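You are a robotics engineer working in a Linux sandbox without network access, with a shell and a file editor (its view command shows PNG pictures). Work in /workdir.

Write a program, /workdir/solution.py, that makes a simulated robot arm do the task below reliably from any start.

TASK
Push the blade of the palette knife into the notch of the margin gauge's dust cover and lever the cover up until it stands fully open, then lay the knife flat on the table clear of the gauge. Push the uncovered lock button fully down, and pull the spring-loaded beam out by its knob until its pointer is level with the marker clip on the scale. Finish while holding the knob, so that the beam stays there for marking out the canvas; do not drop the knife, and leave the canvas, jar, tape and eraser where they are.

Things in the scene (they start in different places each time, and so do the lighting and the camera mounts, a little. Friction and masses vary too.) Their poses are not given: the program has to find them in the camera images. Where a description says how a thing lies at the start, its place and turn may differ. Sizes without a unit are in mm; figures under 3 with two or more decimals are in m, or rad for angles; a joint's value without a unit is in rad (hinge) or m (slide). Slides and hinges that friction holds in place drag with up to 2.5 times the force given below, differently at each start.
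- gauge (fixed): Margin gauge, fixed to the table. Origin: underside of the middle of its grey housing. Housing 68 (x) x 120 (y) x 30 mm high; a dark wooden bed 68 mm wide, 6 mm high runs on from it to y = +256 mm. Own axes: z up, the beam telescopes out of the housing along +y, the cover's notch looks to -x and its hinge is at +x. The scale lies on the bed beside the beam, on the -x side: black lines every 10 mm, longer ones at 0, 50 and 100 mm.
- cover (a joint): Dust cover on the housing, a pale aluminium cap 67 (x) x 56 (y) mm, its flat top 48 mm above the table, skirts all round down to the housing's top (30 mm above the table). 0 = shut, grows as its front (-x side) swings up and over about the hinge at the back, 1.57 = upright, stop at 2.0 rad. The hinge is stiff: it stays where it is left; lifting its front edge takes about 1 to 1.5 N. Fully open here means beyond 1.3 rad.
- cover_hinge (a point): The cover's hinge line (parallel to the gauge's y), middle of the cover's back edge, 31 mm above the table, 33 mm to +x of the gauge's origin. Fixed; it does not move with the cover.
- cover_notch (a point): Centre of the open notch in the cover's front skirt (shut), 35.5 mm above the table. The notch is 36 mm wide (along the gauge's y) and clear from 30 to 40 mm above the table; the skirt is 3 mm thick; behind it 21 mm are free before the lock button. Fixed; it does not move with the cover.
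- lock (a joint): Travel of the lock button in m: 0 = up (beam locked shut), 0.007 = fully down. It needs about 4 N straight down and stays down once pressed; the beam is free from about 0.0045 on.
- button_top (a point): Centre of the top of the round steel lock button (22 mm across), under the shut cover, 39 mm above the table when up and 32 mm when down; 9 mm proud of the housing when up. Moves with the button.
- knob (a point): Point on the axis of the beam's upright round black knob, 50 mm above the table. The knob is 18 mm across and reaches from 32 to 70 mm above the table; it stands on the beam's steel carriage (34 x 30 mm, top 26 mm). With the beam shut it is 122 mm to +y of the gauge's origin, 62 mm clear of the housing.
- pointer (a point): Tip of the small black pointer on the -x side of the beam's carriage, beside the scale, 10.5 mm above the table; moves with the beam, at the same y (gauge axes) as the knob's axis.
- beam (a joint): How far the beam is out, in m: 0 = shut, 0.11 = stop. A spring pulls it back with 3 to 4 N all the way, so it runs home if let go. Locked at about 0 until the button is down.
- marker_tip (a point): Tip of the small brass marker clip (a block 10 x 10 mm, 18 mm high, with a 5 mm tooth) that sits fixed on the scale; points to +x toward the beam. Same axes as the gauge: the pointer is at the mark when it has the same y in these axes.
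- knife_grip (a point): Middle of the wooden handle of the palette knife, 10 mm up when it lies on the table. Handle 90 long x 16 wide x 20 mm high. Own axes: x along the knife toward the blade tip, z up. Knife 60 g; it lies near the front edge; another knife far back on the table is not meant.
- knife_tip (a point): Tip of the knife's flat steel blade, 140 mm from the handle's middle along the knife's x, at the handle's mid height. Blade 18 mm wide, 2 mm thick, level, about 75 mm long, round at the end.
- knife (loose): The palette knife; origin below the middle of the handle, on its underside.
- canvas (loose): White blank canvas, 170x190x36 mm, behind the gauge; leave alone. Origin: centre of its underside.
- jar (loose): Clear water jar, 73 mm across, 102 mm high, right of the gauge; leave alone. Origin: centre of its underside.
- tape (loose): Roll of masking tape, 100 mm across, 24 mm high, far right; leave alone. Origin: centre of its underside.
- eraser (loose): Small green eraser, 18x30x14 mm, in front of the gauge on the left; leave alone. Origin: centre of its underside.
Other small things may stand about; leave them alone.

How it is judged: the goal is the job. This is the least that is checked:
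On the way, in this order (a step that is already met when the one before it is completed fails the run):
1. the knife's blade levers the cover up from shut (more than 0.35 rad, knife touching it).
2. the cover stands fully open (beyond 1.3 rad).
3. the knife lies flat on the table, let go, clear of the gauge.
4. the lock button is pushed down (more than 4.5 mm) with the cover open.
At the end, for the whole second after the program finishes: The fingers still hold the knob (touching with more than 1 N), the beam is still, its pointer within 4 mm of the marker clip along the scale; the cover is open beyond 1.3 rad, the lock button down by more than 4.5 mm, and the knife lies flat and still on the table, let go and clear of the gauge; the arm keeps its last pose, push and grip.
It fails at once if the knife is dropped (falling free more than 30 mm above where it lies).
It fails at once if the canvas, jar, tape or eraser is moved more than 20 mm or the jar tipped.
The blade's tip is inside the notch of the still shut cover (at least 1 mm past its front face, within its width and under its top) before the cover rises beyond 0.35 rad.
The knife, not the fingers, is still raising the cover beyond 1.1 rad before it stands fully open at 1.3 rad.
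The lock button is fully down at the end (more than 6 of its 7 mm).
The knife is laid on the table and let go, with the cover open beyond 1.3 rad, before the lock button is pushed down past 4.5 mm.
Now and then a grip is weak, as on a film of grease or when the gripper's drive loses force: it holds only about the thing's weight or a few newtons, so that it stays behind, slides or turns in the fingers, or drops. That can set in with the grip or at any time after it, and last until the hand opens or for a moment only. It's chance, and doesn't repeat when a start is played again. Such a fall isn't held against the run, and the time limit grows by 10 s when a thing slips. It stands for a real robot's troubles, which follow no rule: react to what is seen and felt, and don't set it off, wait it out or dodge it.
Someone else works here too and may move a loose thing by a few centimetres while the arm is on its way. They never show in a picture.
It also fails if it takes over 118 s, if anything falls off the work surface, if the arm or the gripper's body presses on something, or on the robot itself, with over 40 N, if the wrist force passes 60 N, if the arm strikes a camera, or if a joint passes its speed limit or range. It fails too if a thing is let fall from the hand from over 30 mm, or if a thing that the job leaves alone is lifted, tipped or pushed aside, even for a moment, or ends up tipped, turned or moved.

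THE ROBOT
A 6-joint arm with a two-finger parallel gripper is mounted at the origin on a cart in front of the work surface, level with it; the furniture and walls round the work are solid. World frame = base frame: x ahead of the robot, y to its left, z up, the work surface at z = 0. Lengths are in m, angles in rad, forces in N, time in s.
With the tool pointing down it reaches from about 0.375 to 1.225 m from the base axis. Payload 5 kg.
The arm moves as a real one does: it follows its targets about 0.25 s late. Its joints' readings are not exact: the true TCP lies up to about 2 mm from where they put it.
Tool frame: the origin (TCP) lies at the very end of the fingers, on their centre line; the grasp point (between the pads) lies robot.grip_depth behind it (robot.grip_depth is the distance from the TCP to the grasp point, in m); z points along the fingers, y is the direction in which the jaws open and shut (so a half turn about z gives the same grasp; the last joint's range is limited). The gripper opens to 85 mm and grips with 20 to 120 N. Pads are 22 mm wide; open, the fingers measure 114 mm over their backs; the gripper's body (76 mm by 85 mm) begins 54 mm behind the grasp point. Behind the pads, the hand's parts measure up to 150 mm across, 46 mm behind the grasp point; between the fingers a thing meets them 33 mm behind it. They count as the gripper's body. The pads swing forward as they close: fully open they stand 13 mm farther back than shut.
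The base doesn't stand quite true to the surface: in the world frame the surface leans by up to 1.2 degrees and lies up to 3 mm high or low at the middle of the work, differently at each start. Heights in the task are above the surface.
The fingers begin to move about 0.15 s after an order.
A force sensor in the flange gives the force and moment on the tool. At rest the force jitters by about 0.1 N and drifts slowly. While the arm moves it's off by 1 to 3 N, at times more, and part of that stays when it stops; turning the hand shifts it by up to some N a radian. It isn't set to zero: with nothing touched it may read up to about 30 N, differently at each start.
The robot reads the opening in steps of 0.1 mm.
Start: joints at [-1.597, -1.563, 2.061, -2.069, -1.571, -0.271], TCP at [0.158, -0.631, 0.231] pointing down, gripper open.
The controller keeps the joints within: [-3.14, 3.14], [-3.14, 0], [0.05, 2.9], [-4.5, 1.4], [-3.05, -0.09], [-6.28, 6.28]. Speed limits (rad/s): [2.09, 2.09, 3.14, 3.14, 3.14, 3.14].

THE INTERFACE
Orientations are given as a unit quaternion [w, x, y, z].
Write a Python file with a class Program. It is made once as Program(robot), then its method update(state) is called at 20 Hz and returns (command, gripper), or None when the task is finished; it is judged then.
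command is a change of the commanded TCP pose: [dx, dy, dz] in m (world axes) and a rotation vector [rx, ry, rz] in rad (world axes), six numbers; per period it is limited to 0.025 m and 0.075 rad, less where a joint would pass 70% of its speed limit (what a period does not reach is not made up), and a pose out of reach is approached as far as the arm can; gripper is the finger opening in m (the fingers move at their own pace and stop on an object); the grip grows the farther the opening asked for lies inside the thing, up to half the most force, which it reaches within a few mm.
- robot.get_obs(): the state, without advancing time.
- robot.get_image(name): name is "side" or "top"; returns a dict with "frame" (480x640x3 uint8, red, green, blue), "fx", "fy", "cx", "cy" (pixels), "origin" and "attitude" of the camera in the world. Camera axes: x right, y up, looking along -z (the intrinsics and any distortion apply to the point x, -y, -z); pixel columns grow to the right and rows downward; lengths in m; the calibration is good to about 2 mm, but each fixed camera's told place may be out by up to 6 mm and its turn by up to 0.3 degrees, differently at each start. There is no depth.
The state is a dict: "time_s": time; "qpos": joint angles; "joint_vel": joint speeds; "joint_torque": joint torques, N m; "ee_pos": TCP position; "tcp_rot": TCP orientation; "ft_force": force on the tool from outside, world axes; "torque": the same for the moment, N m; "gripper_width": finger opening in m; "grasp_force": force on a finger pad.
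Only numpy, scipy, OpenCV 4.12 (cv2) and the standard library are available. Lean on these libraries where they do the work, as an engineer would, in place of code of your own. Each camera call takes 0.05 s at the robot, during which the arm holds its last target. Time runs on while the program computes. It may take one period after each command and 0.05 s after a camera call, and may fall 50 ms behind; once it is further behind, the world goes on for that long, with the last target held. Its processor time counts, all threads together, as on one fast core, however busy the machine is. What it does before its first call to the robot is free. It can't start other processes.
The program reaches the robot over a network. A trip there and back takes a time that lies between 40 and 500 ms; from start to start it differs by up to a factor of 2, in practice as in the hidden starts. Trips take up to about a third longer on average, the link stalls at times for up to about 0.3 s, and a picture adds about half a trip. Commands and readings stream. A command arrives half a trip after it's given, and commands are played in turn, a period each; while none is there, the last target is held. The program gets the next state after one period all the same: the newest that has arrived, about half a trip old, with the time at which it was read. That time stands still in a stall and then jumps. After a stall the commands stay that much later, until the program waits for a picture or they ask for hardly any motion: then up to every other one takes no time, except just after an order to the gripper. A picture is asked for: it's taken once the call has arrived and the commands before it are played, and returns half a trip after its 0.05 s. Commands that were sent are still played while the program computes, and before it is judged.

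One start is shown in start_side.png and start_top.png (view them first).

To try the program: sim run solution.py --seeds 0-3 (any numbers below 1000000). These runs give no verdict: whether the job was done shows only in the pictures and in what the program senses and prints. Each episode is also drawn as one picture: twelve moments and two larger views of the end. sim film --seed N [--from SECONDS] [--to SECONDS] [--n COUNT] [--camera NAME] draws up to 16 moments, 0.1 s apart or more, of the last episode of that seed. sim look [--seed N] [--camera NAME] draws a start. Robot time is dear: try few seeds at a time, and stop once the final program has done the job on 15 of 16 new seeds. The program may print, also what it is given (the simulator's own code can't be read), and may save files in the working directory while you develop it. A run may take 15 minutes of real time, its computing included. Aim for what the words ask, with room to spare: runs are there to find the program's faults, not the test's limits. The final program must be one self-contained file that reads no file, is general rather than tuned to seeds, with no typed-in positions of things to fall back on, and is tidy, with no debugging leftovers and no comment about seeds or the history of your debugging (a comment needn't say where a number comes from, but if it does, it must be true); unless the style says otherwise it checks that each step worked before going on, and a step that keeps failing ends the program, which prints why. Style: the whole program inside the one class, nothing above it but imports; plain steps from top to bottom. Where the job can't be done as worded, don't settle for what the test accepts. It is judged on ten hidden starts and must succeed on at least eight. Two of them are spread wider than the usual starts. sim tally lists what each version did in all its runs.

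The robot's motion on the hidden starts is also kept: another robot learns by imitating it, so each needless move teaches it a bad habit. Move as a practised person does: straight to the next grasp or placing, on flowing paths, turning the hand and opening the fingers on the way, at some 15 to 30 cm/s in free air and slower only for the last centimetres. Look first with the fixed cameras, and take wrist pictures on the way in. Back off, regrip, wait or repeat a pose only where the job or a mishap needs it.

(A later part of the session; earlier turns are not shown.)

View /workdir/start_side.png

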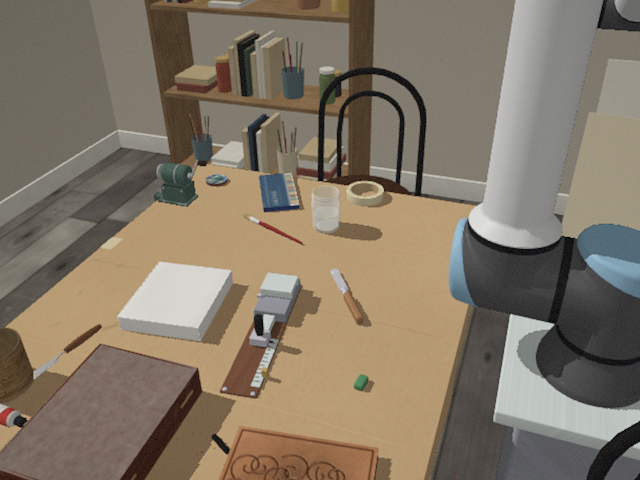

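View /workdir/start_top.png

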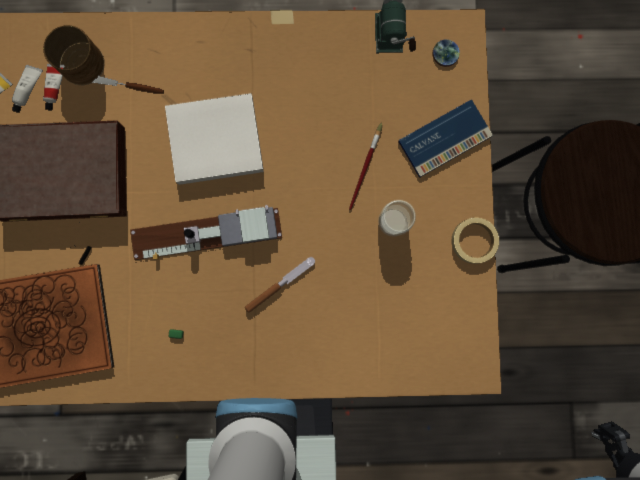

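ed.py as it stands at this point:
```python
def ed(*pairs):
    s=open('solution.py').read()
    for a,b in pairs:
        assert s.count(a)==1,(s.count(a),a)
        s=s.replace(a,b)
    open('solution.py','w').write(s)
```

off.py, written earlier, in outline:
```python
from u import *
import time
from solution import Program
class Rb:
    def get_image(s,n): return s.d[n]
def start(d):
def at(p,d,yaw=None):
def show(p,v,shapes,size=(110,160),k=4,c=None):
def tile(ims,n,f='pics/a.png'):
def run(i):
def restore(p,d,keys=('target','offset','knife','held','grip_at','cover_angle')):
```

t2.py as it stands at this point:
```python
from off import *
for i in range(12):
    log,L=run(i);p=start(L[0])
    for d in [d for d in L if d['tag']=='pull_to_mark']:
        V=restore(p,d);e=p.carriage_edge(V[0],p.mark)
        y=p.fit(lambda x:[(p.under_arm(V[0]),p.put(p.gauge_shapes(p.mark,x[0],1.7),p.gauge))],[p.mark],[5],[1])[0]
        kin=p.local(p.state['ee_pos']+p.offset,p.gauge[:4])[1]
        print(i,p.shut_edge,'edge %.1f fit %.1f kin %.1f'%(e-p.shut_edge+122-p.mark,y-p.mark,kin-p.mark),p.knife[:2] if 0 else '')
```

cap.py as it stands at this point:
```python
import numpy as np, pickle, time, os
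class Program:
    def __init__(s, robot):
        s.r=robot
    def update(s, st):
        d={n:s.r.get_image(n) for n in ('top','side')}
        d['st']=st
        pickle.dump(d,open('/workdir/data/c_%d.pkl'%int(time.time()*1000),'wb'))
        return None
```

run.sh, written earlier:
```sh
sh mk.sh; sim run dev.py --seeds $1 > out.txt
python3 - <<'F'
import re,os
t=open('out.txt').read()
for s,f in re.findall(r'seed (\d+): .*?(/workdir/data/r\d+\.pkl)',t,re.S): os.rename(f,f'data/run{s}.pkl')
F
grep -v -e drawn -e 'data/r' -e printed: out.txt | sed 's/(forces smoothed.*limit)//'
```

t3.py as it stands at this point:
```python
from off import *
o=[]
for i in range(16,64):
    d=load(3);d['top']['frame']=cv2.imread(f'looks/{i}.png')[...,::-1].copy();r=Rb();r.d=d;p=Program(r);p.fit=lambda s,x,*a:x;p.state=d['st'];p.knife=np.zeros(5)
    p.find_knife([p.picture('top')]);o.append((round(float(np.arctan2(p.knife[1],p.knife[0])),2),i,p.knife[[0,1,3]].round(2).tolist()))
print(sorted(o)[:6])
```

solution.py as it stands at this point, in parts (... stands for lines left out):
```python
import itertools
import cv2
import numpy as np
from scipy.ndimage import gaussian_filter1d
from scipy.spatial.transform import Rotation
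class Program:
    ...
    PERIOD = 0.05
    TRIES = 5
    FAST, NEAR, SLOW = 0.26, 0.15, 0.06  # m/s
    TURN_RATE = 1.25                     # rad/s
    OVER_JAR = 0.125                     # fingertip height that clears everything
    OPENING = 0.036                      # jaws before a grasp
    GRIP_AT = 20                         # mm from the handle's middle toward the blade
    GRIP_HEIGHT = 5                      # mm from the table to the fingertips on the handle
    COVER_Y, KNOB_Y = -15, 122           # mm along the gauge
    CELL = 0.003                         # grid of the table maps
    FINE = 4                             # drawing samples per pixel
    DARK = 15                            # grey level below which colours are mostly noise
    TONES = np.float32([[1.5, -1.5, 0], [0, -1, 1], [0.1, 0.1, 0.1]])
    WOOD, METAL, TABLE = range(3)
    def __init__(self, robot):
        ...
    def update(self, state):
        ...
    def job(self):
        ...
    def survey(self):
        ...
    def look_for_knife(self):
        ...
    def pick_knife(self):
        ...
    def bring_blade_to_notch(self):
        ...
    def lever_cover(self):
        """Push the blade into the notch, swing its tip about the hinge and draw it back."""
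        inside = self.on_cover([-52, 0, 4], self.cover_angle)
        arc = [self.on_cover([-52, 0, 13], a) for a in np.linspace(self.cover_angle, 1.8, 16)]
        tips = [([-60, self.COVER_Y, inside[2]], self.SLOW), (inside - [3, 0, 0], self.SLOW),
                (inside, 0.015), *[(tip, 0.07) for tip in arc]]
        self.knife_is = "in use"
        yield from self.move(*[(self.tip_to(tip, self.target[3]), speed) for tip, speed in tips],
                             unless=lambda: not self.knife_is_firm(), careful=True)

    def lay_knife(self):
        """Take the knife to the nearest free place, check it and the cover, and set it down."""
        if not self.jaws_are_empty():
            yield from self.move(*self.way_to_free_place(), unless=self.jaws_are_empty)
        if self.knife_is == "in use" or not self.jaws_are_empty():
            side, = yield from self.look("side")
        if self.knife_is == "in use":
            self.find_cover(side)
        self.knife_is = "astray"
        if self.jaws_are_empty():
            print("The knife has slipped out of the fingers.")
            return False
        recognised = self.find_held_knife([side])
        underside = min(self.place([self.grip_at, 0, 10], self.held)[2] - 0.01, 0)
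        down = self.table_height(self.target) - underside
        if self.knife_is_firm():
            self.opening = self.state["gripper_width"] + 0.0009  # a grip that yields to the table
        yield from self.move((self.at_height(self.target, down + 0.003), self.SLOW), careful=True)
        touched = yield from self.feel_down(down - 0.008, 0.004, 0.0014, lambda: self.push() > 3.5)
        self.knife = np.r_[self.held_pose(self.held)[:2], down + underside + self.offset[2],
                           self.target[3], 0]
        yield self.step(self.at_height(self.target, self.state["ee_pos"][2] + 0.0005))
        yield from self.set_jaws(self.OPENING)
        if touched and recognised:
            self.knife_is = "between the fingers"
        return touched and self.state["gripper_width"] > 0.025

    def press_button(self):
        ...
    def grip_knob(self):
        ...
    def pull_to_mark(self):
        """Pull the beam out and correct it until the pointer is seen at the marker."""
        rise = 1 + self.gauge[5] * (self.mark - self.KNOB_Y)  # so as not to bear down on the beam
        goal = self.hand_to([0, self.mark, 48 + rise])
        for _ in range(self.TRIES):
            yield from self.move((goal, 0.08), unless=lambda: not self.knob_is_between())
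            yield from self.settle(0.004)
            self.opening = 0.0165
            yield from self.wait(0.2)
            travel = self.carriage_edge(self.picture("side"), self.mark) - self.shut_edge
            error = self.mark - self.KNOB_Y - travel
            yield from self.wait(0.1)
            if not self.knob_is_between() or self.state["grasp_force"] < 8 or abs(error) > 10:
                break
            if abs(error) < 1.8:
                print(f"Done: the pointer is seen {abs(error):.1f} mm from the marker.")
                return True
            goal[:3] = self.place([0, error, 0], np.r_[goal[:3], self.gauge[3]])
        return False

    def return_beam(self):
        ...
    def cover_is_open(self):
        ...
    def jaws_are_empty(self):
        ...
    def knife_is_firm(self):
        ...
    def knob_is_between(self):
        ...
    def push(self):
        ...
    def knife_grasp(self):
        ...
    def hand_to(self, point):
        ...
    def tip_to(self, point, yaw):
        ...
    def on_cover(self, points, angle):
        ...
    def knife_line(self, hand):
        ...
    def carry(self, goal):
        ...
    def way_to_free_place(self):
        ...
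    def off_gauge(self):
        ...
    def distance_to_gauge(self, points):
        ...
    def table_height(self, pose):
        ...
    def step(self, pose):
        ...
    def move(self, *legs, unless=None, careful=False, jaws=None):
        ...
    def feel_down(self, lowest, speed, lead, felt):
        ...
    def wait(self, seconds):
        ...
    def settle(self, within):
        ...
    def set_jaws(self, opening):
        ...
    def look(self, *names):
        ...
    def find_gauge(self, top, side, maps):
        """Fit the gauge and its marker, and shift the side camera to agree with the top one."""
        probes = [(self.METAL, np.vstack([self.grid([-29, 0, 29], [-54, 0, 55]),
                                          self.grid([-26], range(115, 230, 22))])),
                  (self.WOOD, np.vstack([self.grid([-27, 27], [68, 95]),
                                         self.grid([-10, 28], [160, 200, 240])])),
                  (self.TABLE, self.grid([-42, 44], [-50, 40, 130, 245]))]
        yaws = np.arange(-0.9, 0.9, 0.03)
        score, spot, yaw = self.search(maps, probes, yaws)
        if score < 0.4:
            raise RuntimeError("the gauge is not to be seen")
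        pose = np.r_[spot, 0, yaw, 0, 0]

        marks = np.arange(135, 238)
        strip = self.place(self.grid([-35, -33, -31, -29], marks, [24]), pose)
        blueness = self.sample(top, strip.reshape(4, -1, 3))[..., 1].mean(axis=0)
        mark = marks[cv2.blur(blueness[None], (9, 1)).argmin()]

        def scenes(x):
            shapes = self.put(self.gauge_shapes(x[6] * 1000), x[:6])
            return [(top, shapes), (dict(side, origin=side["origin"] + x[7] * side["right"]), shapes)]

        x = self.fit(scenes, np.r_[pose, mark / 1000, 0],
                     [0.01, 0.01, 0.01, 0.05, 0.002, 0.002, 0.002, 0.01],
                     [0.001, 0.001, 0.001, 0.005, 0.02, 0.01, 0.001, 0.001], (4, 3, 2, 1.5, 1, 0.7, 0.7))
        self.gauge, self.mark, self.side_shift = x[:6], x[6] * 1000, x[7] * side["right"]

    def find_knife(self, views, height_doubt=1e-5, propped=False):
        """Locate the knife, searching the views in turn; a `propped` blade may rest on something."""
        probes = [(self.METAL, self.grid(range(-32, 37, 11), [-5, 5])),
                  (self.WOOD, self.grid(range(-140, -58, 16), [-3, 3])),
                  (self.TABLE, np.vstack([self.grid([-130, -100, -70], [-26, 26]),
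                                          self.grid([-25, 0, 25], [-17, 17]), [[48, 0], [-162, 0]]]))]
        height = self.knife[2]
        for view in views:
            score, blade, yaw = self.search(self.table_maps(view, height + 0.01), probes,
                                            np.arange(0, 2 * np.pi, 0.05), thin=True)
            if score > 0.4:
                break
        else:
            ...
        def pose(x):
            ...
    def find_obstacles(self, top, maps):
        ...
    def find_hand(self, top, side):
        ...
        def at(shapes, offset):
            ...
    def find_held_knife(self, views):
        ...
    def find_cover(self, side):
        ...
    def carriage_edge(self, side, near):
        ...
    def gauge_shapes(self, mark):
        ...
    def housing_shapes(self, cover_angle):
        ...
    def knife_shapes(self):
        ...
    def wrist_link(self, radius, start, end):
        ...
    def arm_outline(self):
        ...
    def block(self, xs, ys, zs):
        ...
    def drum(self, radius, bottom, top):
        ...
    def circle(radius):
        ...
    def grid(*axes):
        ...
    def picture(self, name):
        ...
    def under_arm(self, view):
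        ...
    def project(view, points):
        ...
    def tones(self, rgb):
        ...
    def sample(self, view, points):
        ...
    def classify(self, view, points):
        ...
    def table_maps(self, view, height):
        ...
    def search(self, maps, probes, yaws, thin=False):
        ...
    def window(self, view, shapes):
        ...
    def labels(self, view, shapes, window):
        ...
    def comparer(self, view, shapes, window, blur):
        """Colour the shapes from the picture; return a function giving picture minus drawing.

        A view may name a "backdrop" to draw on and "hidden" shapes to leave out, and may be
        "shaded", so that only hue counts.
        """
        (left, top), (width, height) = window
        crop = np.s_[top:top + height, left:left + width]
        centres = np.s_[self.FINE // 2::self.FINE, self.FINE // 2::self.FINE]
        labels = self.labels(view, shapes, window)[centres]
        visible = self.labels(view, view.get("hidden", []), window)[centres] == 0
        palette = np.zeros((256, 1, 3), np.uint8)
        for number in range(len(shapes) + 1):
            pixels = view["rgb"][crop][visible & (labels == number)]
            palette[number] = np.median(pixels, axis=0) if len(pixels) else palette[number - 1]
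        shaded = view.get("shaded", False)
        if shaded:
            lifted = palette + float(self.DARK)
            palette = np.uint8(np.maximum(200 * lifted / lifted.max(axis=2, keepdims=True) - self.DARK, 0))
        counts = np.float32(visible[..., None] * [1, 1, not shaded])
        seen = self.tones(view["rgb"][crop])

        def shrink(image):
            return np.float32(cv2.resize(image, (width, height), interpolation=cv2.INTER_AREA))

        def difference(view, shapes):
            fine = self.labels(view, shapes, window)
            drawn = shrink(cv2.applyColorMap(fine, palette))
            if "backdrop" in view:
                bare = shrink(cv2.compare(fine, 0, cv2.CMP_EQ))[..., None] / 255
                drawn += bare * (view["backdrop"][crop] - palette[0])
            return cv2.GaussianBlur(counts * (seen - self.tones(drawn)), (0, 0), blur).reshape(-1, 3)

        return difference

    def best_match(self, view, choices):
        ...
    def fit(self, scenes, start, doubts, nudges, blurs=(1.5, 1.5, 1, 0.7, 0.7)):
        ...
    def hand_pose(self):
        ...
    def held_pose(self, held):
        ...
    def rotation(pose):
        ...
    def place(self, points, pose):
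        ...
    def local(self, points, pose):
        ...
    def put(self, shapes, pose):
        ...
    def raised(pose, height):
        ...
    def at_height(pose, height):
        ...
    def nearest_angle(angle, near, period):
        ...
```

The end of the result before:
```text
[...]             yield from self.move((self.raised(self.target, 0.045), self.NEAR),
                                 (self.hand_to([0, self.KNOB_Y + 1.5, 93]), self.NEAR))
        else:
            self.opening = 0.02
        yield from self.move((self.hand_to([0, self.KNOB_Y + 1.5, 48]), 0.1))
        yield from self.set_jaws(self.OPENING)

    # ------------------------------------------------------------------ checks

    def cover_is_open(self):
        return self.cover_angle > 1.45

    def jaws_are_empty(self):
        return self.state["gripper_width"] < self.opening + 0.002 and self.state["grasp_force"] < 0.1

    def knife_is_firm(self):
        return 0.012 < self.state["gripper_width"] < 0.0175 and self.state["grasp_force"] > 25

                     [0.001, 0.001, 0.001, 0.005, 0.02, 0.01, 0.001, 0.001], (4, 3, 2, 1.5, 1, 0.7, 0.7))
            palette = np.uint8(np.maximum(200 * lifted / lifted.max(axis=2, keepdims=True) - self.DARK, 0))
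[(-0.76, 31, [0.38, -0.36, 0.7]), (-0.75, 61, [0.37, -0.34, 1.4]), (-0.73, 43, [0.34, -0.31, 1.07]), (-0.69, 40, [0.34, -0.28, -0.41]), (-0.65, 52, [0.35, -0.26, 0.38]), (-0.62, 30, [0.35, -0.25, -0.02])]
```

```bash
cd /workdir; python3 - <<'E'
from ed import ed
ed(("notch, swing its tip about the hinge and draw it back.","notch and swing its tip about the hinge, under the cover's top."),
('["grasp_force"] < 8','["grasp_force"] < 5'),
("""        self.knife = np.r_[self.held_pose(self.held)[:2], down + underside + self.offset[2],
                           self.target[3], 0]
""","""        table = min(self.state["ee_pos"][2], down + 0.003) + underside
        self.knife = np.r_[self.held_pose(self.held)[:2], table + self.offset[2], self.target[3], 0]
"""),
("0.001, 0.001], (4, 3, 2, 1.5, 1, 0.7, 0.7))","0.001, 0.001],\n                     (4, 3, 2, 1.5, 1, 0.7, 0.7))"),
("""            palette = np.uint8(np.maximum(200 * lifted / lifted.max(axis=2, keepdims=True) - self.DARK, 0))
""","""            lifted *= 200 / lifted.max(axis=2, keepdims=True)
            palette = np.uint8(np.maximum(lifted - self.DARK, 0))
"""))
E
for s in 31 43; do sh run.sh $s| grep -v -e look_for -e pull_to -e ' end '; done
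cat > t2.py <<'E'
from off import *
ims=[]
for i in (31,43):
    log,L=run(i);p=start(L[0]);V=restore(p,L[1]);p.find_hand(*V);p.find_knife(V[::-1])
    ims+=[show(p,V[1],p.put(p.knife_shapes(),p.knife)+[p.place(p.drum(45,183,223),p.hand_pose())+p.offset],(150,230),4,p.target[:3]+[0,0,.07])]
tile(ims,2)
E
python3 t2.py
```

View /workdir/pics/a.png

```text
seed 31: ran (31.28 s, 0.79 s of it while the program computed)
  peaks : {'wrist_N': 30.21, 'joint_speed': 0.44}; upsets: ['knife was moved 18 mm at 2.6 s']
    3.5 pick_knife z 125.8 w 36.1 gf 0 g [631.2, -128.4, 2.6, -21.2, -1.9, 2.6] k [389.5, -350.9, 0.5, 697.5, -0.0]
    7.0 bring_blade_to_notch z 7.0 w 14.0 gf 60 off [8.7, 3.6, -0.5] k [389.5, -350.9, 0.5, 697.5, -0.0]
    9.1 lever_cover z 33.4 w 14.0 gf 60 off [8.5, 4.3, 0.5] held [-19.3, 0.0, -8.3, 0.0, -12.7]
    13.2 lay_knife z 81.6 w 14.0 gf 60
    19.3 press_button z 8.7 w 35.9 gf 0 cover 1.76 held [-19.8, -0.0, -8.1, 0.0, -13.4]
    25.0 grip_knob z 33.5 w 0.0 gf 6 off [8.5, 4.3, 1.1]
      err -0.8
    Done: the pointer is seen 0.8 mm from the marker.
1 run
seed 43: ran (30.97 s, 0.74 s of it while the program computed)
  peaks : {'wrist_N': 28.2, 'joint_speed': 0.49}
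    3.5 pick_knife z 126.0 w 36.1 gf 0 g [611.1, -131.4, 6.7, 204.9, 3.0, -7.3] k [338.0, -304.3, 5.2, 1063.8, 0.0]
    6.9 bring_blade_to_notch z 11.0 w 14.2 gf 59 off [-1.5, 3.8, 0.2] k [338.0, -304.3, 5.2, 1063.8, 0.0]
    8.8 lever_cover z 37.8 w 14.2 gf 59 off [-0.8, 2.9, 0.9] held [-16.5, 0.0, -5.5, 0.0, -3.8]
    12.7 lay_knife z 83.8 w 14.2 gf 59
    18.7 press_button z 10.7 w 32.3 gf 0 cover 1.68 held [-16.9, 0.0, -5.3, 0.0, -3.6]
    24.6 grip_knob z 34.5 w -0.0 gf 7 off [-0.8, 2.9, 4.2]
      err 0.0
    Done: the pointer is seen 0.0 mm from the marker.
1 run
```

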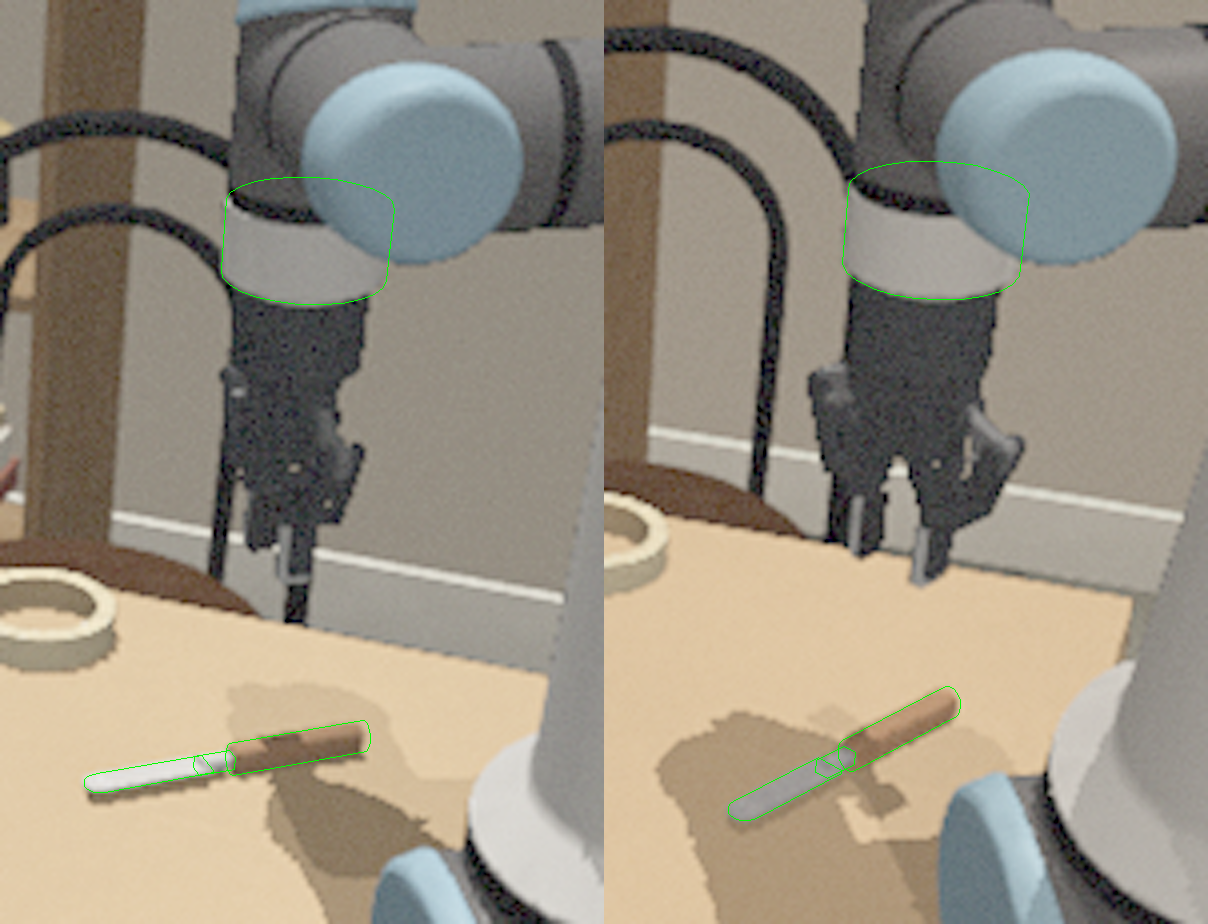

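```bash
cd /workdir; sim run solution.py --seeds 200-215 | grep -v -e drawn -e printed | sed 's/(forces smoothed.*limit)//'
python3 - <<'E'
import cv2,glob,numpy as np
ims=[cv2.imread(sorted(glob.glob(f'pics/film_*_{s}.png'))[-1])[775:1075,60:480] for s in range(200,216)]
cv2.imwrite('pics/b.png',np.vstack([np.hstack(ims[i:i+4]) for i in range(0,16,4)]))
E
sim tally | tail -3
```

View /workdir/pics/b.png

```text
seed 200: ran (34.32 s, 0.85 s of it while the program computed)
  peaks : {'wrist_N': 27.6, 'joint_speed': 0.42}
    Done: the pointer is seen 0.2 mm from the marker.
seed 201: ran (31.39 s, 0.72 s of it while the program computed)
  peaks : {'wrist_N': 30.28, 'joint_speed': 0.54}
    Done: the pointer is seen 0.8 mm from the marker.
seed 202: ran (37.92 s, 0.72 s of it while the program computed)
  peaks : {'wrist_N': 30.1, 'joint_speed': 0.33}
    The grip on the knife has weakened.
    Done: the pointer is seen 0.5 mm from the marker.
seed 203: ran (35.98 s, 0.74 s of it while the program computed)
  peaks : {'wrist_N': 22.99, 'joint_speed': 0.41}; upsets: ['knife was moved 23 mm at 4.2 s']
    Done: the pointer is seen 0.5 mm from the marker.
seed 204: ran (32.32 s, 0.77 s of it while the program computed)
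  peaks : {'wrist_N': 34.13, 'joint_speed': 0.31}
    Done: the pointer is seen 0.8 mm from the marker.
seed 205: ran (36.18 s, 0.75 s of it while the program computed)
  peaks : {'wrist_N': 30.59, 'joint_speed': 0.45}; upsets: ['knife was moved 21 mm at 3.8 s']
    Done: the pointer is seen 0.0 mm from the marker.
seed 206: ran (45.34 s, 0.79 s of it while the program computed)
  peaks : {'wrist_N': 23.0, 'joint_speed': 0.35}; upsets: ['knife was moved 22 mm at 3.8 s']
    The grip on the knife has weakened.
    The knife has slipped out of the fingers.
    Done: the pointer is seen 0.2 mm from the marker.
seed 207: ran (40.14 s, 0.69 s of it while the program computed)
  peaks : {'wrist_N': 22.52, 'joint_speed': 0.38}; upsets: ['knife was moved 16 mm at 3.3 s']
    The grip on the knife has weakened.
    Done: the pointer is seen 0.0 mm from the marker.
seed 208: stopped at 32.18 s: the force at the wrist passed 60 N (32.18 s, 0.7 s of it while the program computed)
  peaks : {'wrist_N': 61.32, 'joint_speed': 0.4}
seed 209: ran (30.92 s, 0.74 s of it while the program computed)
  peaks : {'wrist_N': 24.12, 'joint_speed': 0.44}
    Done: the pointer is seen 1.2 mm from the marker.
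seed 210: ran (34.36 s, 0.72 s of it while the program computed)
  peaks : {'wrist_N': 26.77, 'joint_speed': 0.35}; upsets: ['knife was moved 23 mm at 3.6 s']
    Done: the pointer is seen 0.8 mm from the marker.
seed 211: ran (38.02 s, 0.72 s of it while the program computed)
  peaks : {'wrist_N': 37.95, 'joint_speed': 0.45}; upsets: ['knife was moved 22 mm at 4.5 s']
    Done: the pointer is seen 1.2 mm from the marker.
seed 212: ran (32.85 s, 0.7 s of it while the program computed)
  peaks : {'wrist_N': 34.6, 'joint_speed': 0.26}
    Done: the pointer is seen 1.5 mm from the marker.
seed 213: ran (33.37 s, 0.75 s of it while the program computed)
  peaks : {'wrist_N': 24.41, 'joint_speed': 0.38}
    Done: the pointer is seen 1.0 mm from the marker.
seed 214: ran (34.23 s, 0.68 s of it while the program computed)
  peaks : {'wrist_N': 20.4, 'joint_speed': 0.38}; upsets: ['knife was moved 24 mm at 3.2 s']
    Done: the pointer is seen 0.5 mm from the marker.
seed 215: ran (35.58 s, 0.69 s of it while the program computed)
  peaks : {'wrist_N': 21.5, 'joint_speed': 0.36}; upsets: ['knife was moved 25 mm at 3.8 s']
    Done: the pointer is seen 1.8 mm from the marker.
16 run
version 16, dev.py: 8 runs, on seeds 100-107; peak wrist force 32 N, highest fall 0 mm, largest shift of a thing to be left alone 0 mm
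version 17, dev.py: 2 runs, on seeds 31,43; peak wrist force 30 N, highest fall 0 mm, largest shift of a thing to be left alone 0 mm
version 18, solution.py as it stands: 16 runs, on seeds 200-215; peak wrist force 61 N, highest fall 0 mm, largest shift of a thing to be left alone 0 mm
```

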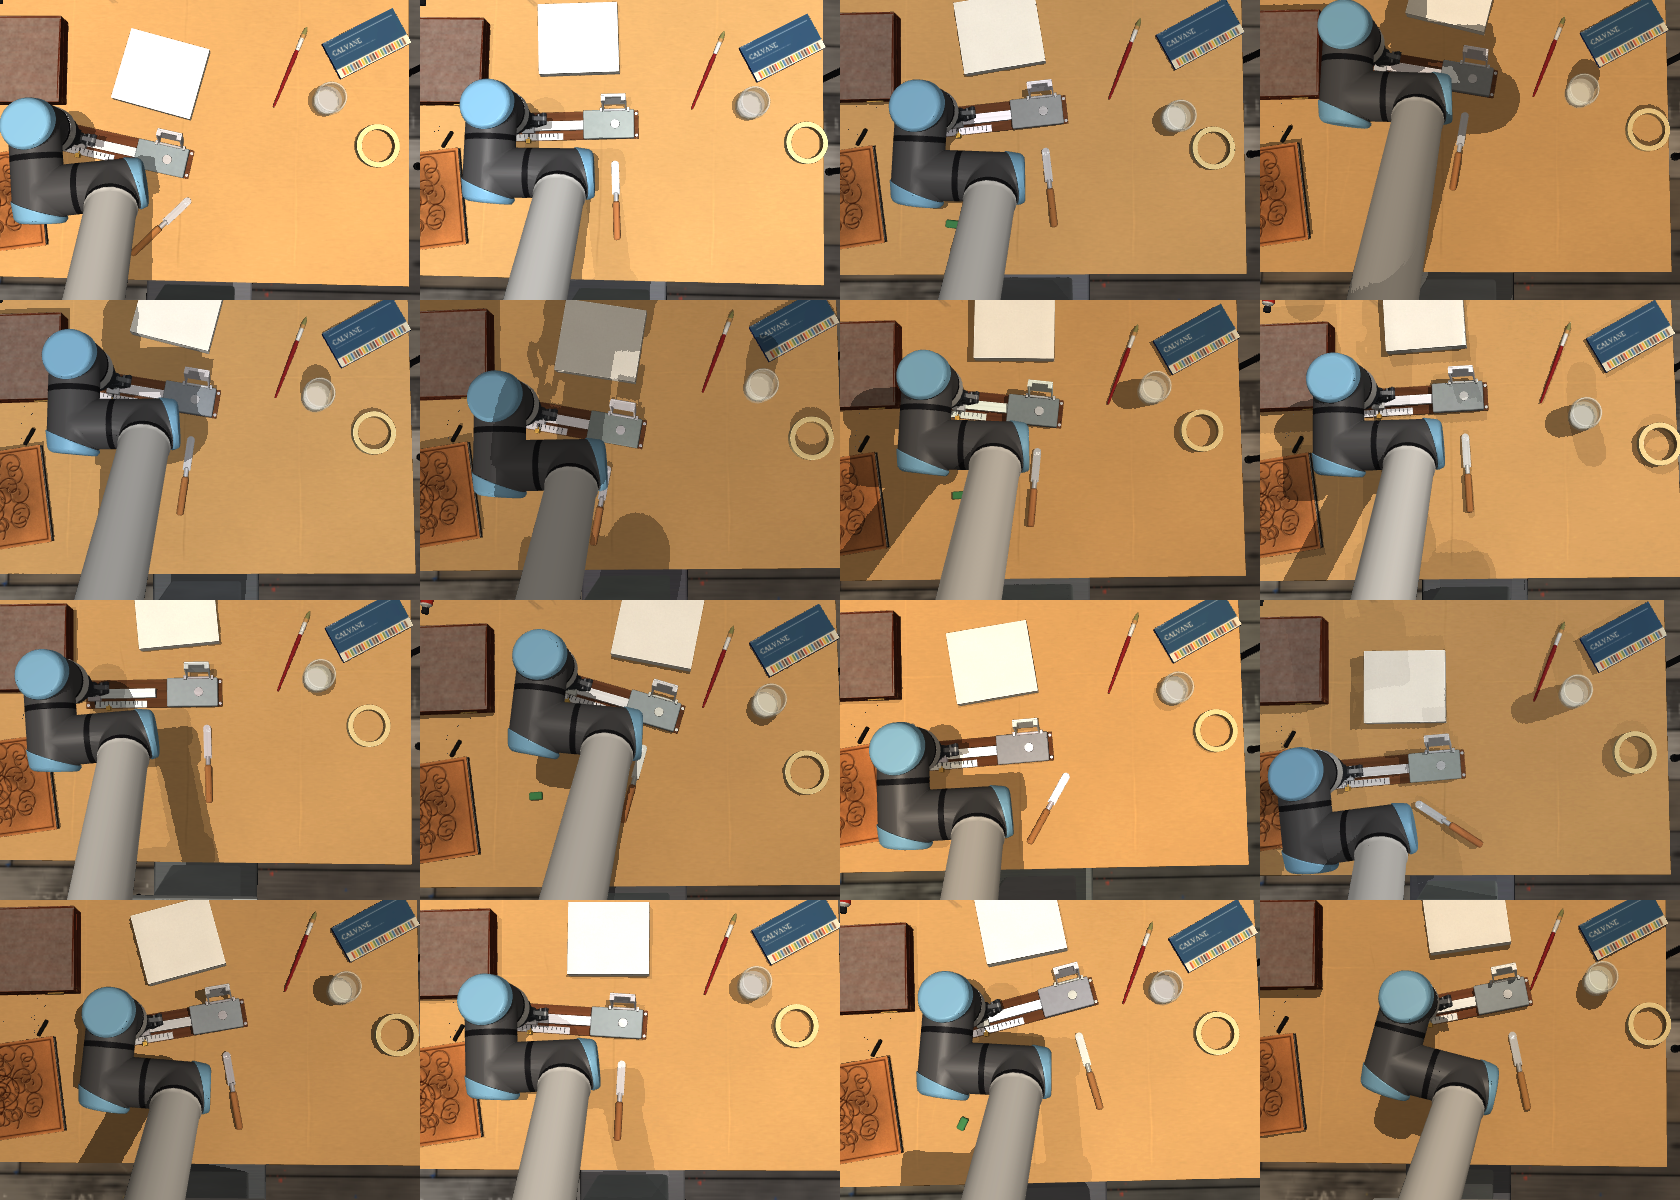

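```bash
cd /workdir; sim run cap.py --seeds 208 | tail -1; mv data/c_*.pkl data/s208.pkl; cat > t2.py <<'E'
from off import *
d=load(208);r=Rb();r.d=d;p=Program(r);p.state=d['st'];f=p.fit
def fit(s,x,*a):
    y=f(s,x,*a);print(np.array(x),y);return y
p.fit=fit;p.survey()
tile([show(p,p.picture(n),p.put(p.gauge_shapes(p.mark)[-3:-2],p.gauge),(90,70),8,p.place([0,190,0],p.gauge)) for n in('top','side')],2)
E
python3 t2.py
```

View /workdir/pics/a.png

```text
1 run
[0.637 0.001 0.    0.02  0.    0.    0.237 0.   ] [ 0.6351 -0.001   0.0046  0.0249  0.0041  0.0063  0.2422  0.0061]
[ 0.6054 -0.1145  0.0046  3.1    -0.    ] [ 0.6068 -0.1135  0.005   3.1073 -0.    ]
```

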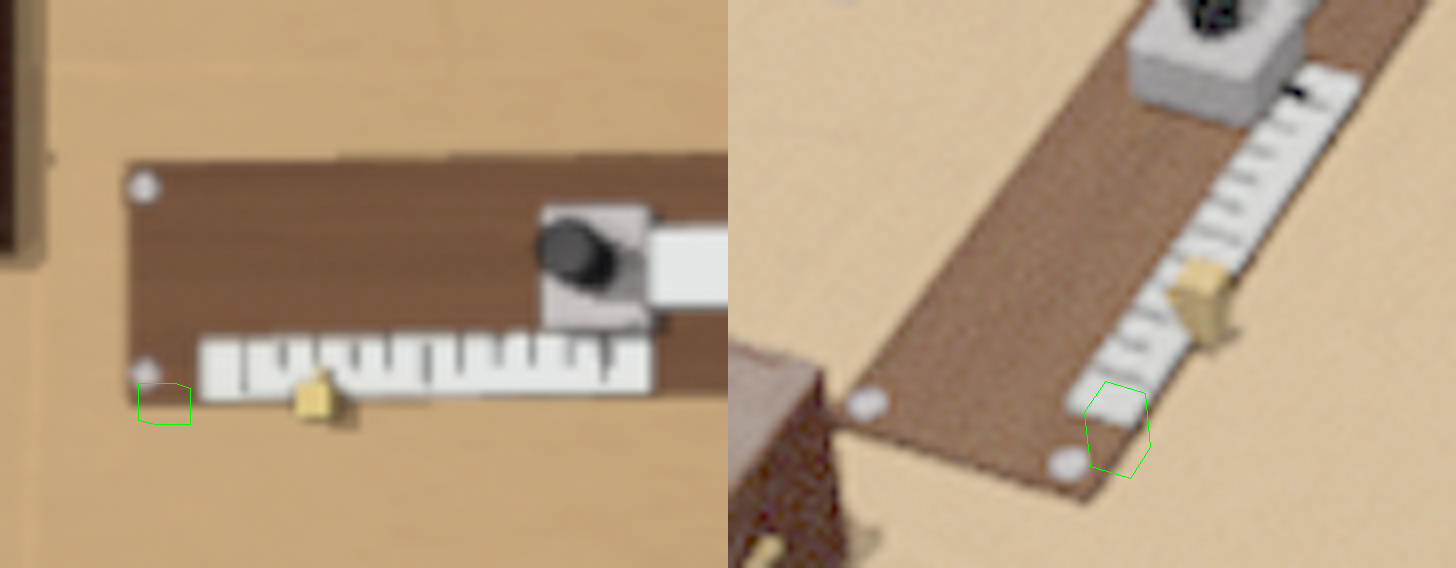

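```bash
cd /workdir; cp solution.py old.py; python3 - <<'E'
from ed import ed
s=open('solution.py').read()
cut=lambda a,b:s[s.index(a):s.index(b)]
ed((cut("\n        marks = np.arange(135, 238)","\n        def scenes"),"        mark = self.find_marker(top, pose)\n"),
("""x[7] * side["right"]

    def find_knife""",'''x[7] * side["right"]
        if not 0 < self.mark - self.KNOB_Y < 107:
            raise RuntimeError("the marker is seen outside the beam's travel")

    def find_marker(self, top, gauge):
        """Roughly where, in mm along the gauge, yellow brass has white scale on both sides."""
        ys = np.arange(122, 240)
        strip = self.place(self.grid([-35, -33, -31, -29, -27], ys, [24]), gauge)
        blueness = self.sample(top, strip.reshape(-1, len(ys), 3))[..., 1].mean(axis=0)
        blueness = gaussian_filter1d(blueness, 2)
        dip = np.minimum(blueness[:-20], blueness[20:]) - blueness[10:-10]
        if dip.max() < 0.07:
            raise RuntimeError("the marker is not to be seen")
        return ys[10 + dip.argmax()]

    def find_knife'''))
E
cat > t3.py <<'E'
from off import *
import old,solution
g=solution.gaussian_filter1d;keep=[]
def gf(b,s,**k):
    r=g(b,s,**k)
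    if not k: keep.append(np.minimum(r[:-20],r[20:])-r[10:-10])
    return r
solution.gaussian_filter1d=gf
D=[(i,load(i),1) for i in [*range(16),208]]+[(i,run(i)[1][0],1) for i in [*range(100,108),31,42,43,48]]
for i in range(16,64):
    d=load(3);d['top']['frame']=cv2.imread(f'looks/{i}.png')[...,::-1].copy();D.append((i,d,0))
o=[]
for i,d,full in D:
    m=[]
    for C in(old.Program,Program):
        r=Rb();r.d=d;p=C(r)
        if not full:p.fit=lambda s,x,*a:x
        t=p.picture('top');p.find_gauge(t,p.picture('side'),p.table_maps(t,.01));m.append(p.mark)
    k=keep[-1];j=k.argmax();o.append((i,full,m[1],m[1]-m[0],k[j],k[abs(np.arange(len(k))-j)>10].max()))
o=np.array(o);print(len(o),o[abs(o[:,3])>np.where(o[:,1],.3,1.5)]);print('weakest',np.sort(o[:,4])[:4],'strongest false',np.sort(o[:,5])[-3:])
E
python3 t3.py
```

```text
77 [[208.       1.     199.0988 -43.1429   0.2477  -0.0003]]
weakest [0.1999 0.2477 0.2647 0.2657] strongest false [0.0137 0.0141 0.1749]
```

```bash
cd /workdir; cat >> t3.py <<'E'
j=o[:,5].argmax();print(o[j]);d=D[j][1];r=Rb();r.d=d;p=Program(r);p.fit=lambda s,x,*a:x
t=p.picture('top');p.find_gauge(t,t,p.table_maps(t,.01));print(keep[-1].round(2));tile([show(p,t,p.put(p.gauge_shapes(p.mark)[-3:-2],p.gauge),(110,60),8,p.place([0,170,0],p.gauge))],1)
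E
python3 t3.py
```

View /workdir/pics/a.png

```text
77 [[208.       1.     199.0988 -43.1429   0.2477  -0.0003]]
weakest [0.1999 0.2477 0.2647 0.2657] strongest false [0.0137 0.0141 0.1749]
[ 30.       0.     195.      -1.       0.2657   0.1749]
[-0.   -0.   -0.   -0.   -0.   -0.   -0.   -0.   -0.   -0.   -0.   -0.   -0.   -0.   -0.   -0.   -0.   -0.   -0.   -0.   -0.   -0.   -0.   -0.   -0.   -0.   -0.    0.
  0.    0.    0.    0.    0.    0.    0.    0.    0.   -0.   -0.   -0.   -0.   -0.   -0.   -0.   -0.01 -0.02 -0.04 -0.07 -0.11 -0.16 -0.21 -0.25 -0.27 -0.27 -0.24 -0.2
 -0.15 -0.08 -0.    0.08  0.16  0.22  0.26  0.27  0.24  0.2   0.15  0.08  0.   -0.08 -0.16 -0.22 -0.26 -0.27 -0.25 -0.22 -0.18 -0.15 -0.11 -0.08 -0.05 -0.05 -0.09 -0.13
 -0.17 -0.21 -0.25 -0.27 -0.27 -0.26 -0.23 -0.19 -0.13 -0.06  0.02  0.09  0.14  0.17]
```

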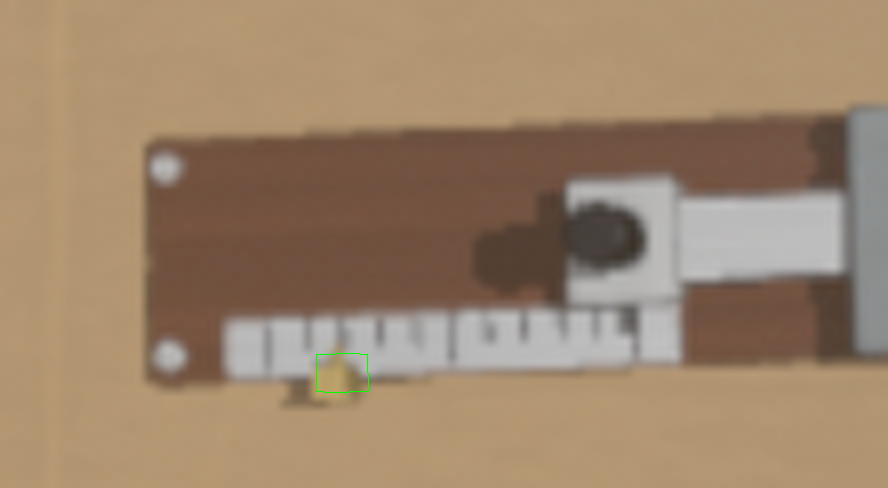

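```bash
cd /workdir; sed -i 's/ys = np.arange(122, 240)/ys = self.KNOB_Y + np.arange(111)/' solution.py; python3 t3.py | head -2
sim run solution.py --seeds 208 | tee o1.txt | grep -v -e drawn -e printed | sed 's/(forces smoothed.*limit)//'
grep -q Done o1.txt && sim run solution.py --seeds 300-315 | grep -v -e drawn -e printed | sed 's/(forces smoothed.*limit)//'
python3 - <<'E'
import cv2,glob,numpy as np
ims=[cv2.imread(sorted(glob.glob(f'pics/film_*_{s}.png'))[-1])[860:1060,740:990] for s in range(300,316)]
cv2.imwrite('pics/b.png',cv2.resize(np.vstack([np.hstack(ims[i:i+4]) for i in range(0,16,4)]),None,fx=2,fy=2,interpolation=2))
E
sim tally | tail -2
```

View /workdir/pics/b.png

```text
77 [[208.       1.     199.0988 -43.1429   0.2477  -0.0003]]
weakest [0.1999 0.2477 0.2647 0.2657] strongest false [0.0114 0.0137 0.0141]
seed 208: ran (34.04 s, 0.71 s of it while the program computed)
  peaks : {'wrist_N': 24.52, 'joint_speed': 0.4}
    Done: the pointer is seen 1.0 mm from the marker.
1 run
seed 300: ran (42.43 s, 0.85 s of it while the program computed)
  peaks : {'wrist_N': 33.93, 'joint_speed': 0.36}; upsets: ['knife was moved 15 mm at 3.5 s']
    The grip on the knife has weakened.
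    The knife has slipped out of the fingers.
    Done: the pointer is seen 0.5 mm from the marker.
seed 301: ran (33.43 s, 0.7 s of it while the program computed)
  peaks : {'wrist_N': 41.65, 'joint_speed': 0.42}; upsets: ['knife was moved 23 mm at 3.3 s']
    Done: the pointer is seen 0.5 mm from the marker.
seed 302: ran (33.61 s, 0.7 s of it while the program computed)
  peaks : {'wrist_N': 27.63, 'joint_speed': 0.46}; upsets: ['knife was moved 35 mm at 3.2 s']
    Done: the pointer is seen 0.2 mm from the marker.
seed 303: ran (30.4 s, 0.78 s of it while the program computed)
  peaks : {'wrist_N': 23.5, 'joint_speed': 0.37}
    Done: the pointer is seen 0.5 mm from the marker.
seed 304: ran (41.94 s, 0.8 s of it while the program computed)
  peaks : {'wrist_N': 32.29, 'joint_speed': 0.28}
    The grip on the knife has weakened.
    The knife has slipped out of the fingers.
    The grip on the knife has weakened.
    Done: the pointer is seen 1.0 mm from the marker.
seed 305: ran (29.42 s, 0.73 s of it while the program computed)
  peaks : {'wrist_N': 31.84, 'joint_speed': 0.45}; upsets: ['knife was moved 32 mm at 2.3 s']
    Done: the pointer is seen 1.2 mm from the marker.
seed 306: ran (36.45 s, 0.72 s of it while the program computed)
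  peaks : {'wrist_N': 22.03, 'joint_speed': 0.36}; upsets: ['knife was moved 31 mm at 3.6 s']
    Done: the pointer is seen 0.8 mm from the marker.
seed 307: ran (35.5 s, 0.72 s of it while the program computed)
  peaks : {'wrist_N': 26.3, 'joint_speed': 0.41}
    Done: the pointer is seen 0.5 mm from the marker.
seed 308: ran (31.64 s, 0.78 s of it while the program computed)
  peaks : {'wrist_N': 36.28, 'joint_speed': 0.33}; upsets: ['knife was moved 21 mm at 3.1 s']
    Done: the pointer is seen 0.8 mm from the marker.
seed 309: ran (30.21 s, 0.68 s of it while the program computed)
  peaks : {'wrist_N': 28.36, 'joint_speed': 0.47}
    Done: the pointer is seen 0.8 mm from the marker.
seed 310: ran (30.52 s, 0.69 s of it while the program computed)
  peaks : {'wrist_N': 23.4, 'joint_speed': 0.4}
    Done: the pointer is seen 0.8 mm from the marker.
seed 311: ran (33.73 s, 0.78 s of it while the program computed)
  peaks : {'wrist_N': 35.08, 'joint_speed': 0.4}
    Done: the pointer is seen 1.2 mm from the marker.
seed 312: ran (32.53 s, 0.87 s of it while the program computed)
  peaks : {'wrist_N': 29.61, 'joint_speed': 0.31}; upsets: ['knife was moved 31 mm at 3.6 s']
    Done: the pointer is seen 0.5 mm from the marker.
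seed 313: ran (32.91 s, 0.78 s of it while the program computed)
  peaks : {'wrist_N': 37.92, 'joint_speed': 0.3}; upsets: ['knife was moved 16 mm at 3.3 s']
    Done: the pointer is seen 1.2 mm from the marker.
seed 314: ran (30.5 s, 0.73 s of it while the program computed)
  peaks : {'wrist_N': 32.93, 'joint_speed': 0.44}; upsets: ['knife was moved 18 mm at 2.5 s']
    Done: the pointer is seen 0.5 mm from the marker.
seed 315: ran (32.44 s, 0.73 s of it while the program computed)
  peaks : {'wrist_N': 28.56, 'joint_speed': 0.4}
    Done: the pointer is seen 1.5 mm from the marker.
16 run
version 18, solution.py: 16 runs, on seeds 200-215; peak wrist force 61 N, highest fall 0 mm, largest shift of a thing to be left alone 0 mm
version 19, solution.py as it stands: 17 runs, on seeds 208,300-315; peak wrist force 42 N, highest fall 1 mm, largest shift of a thing to be left alone 0 mm
```

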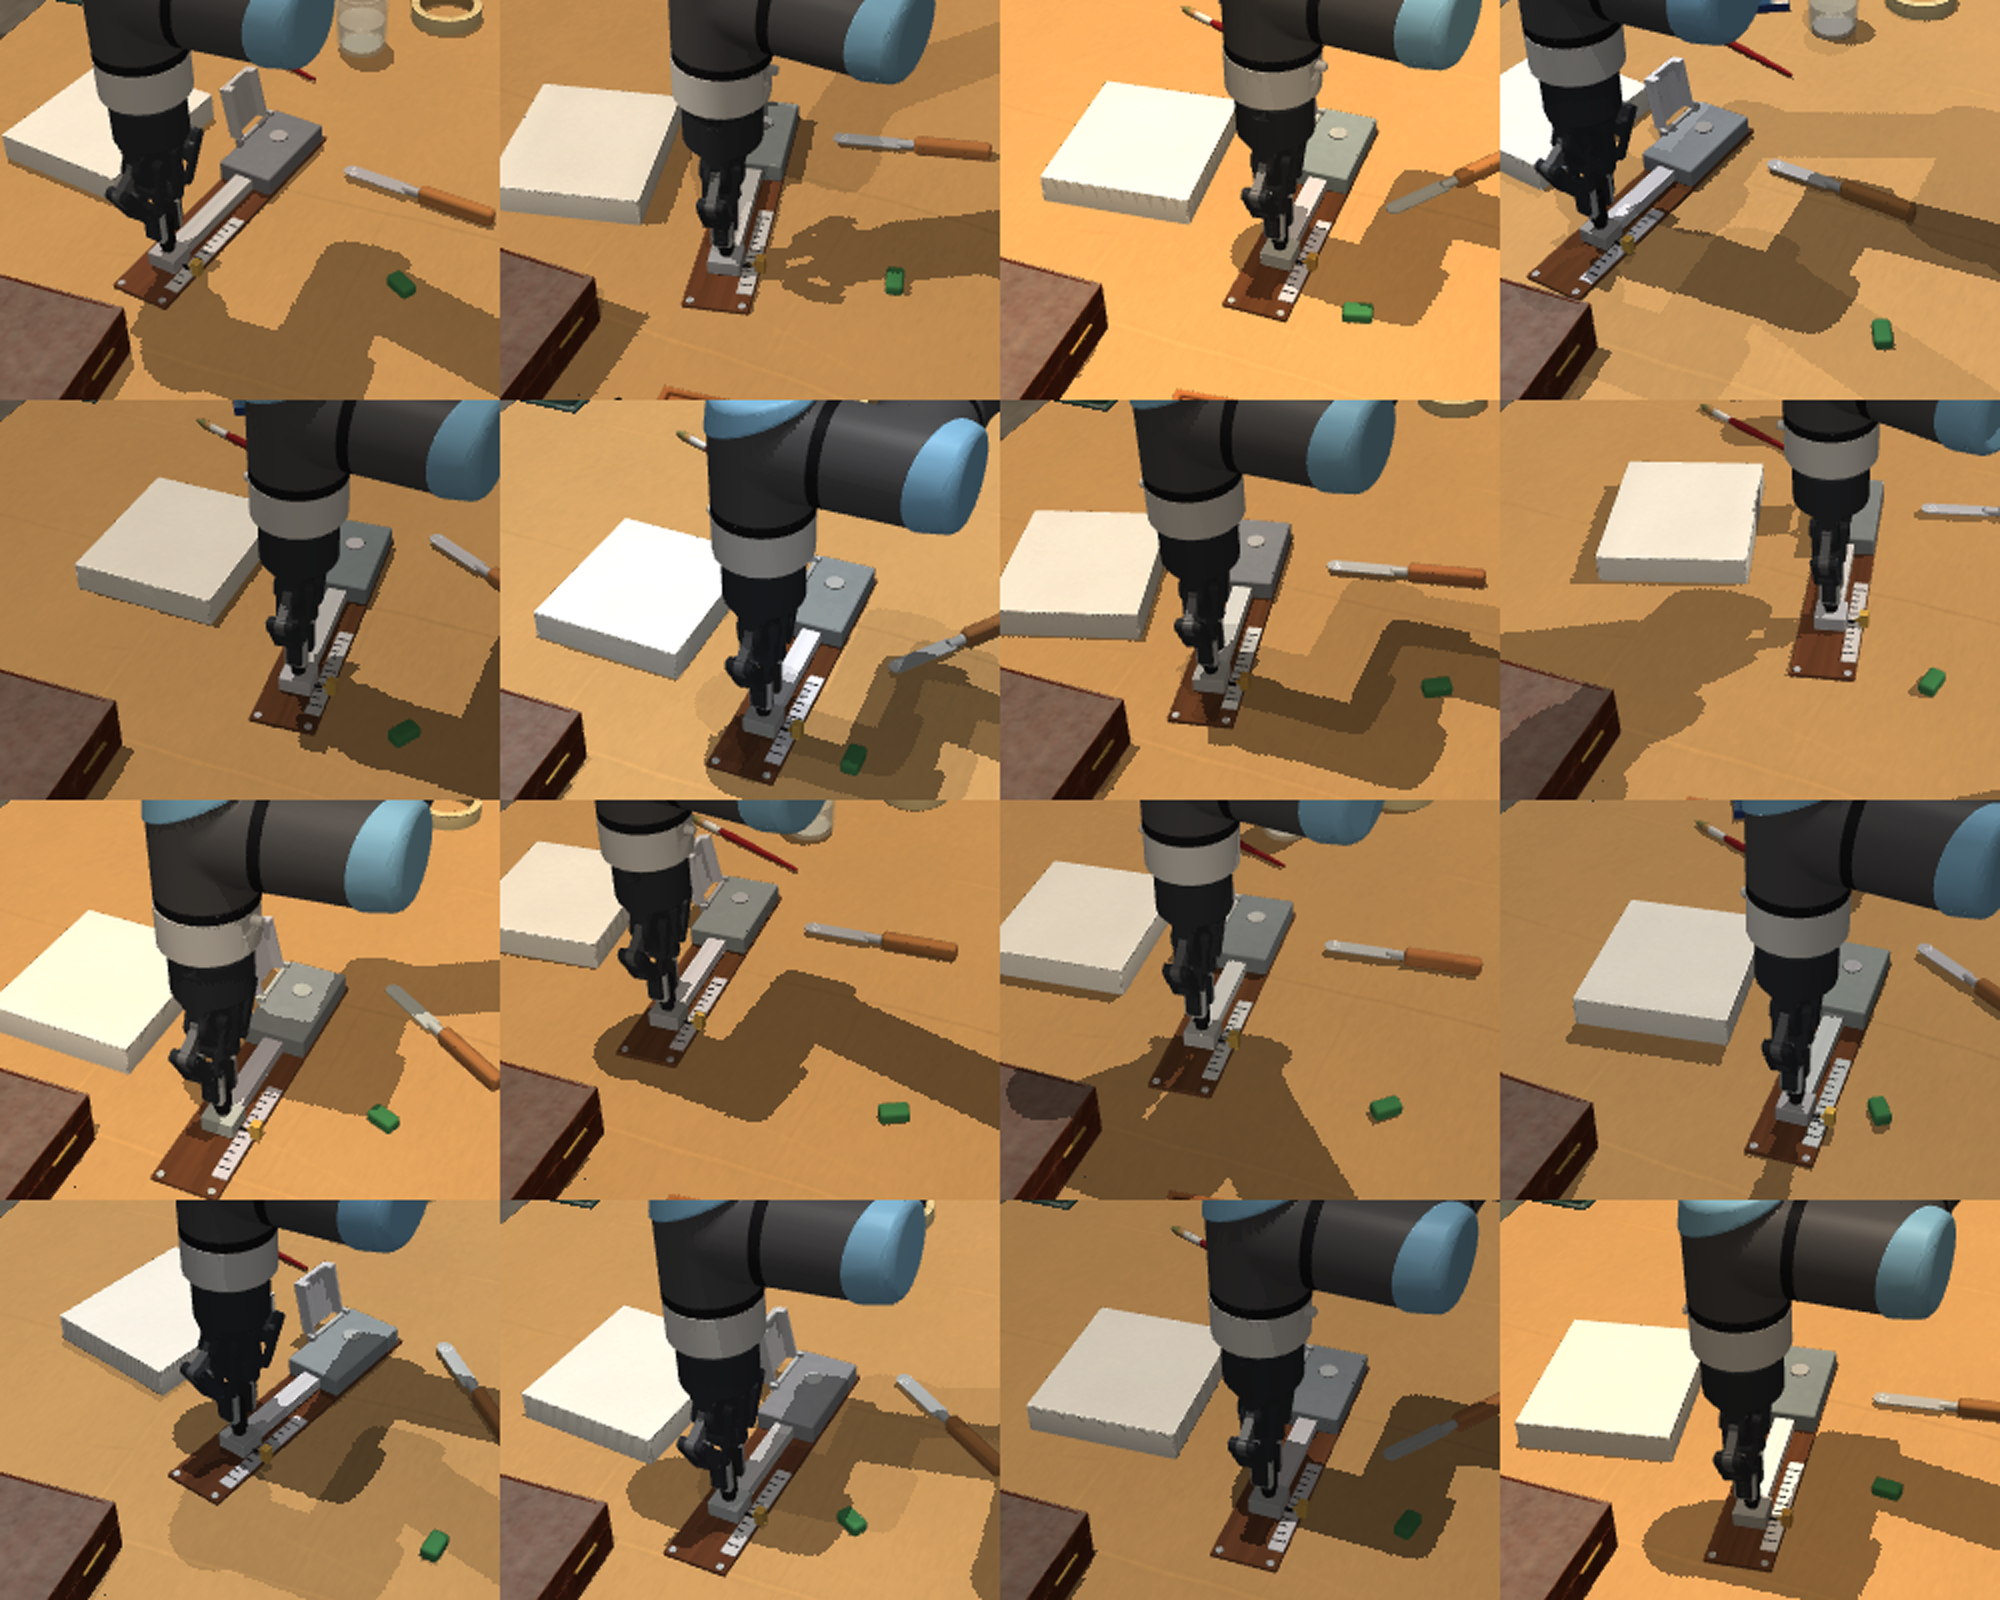

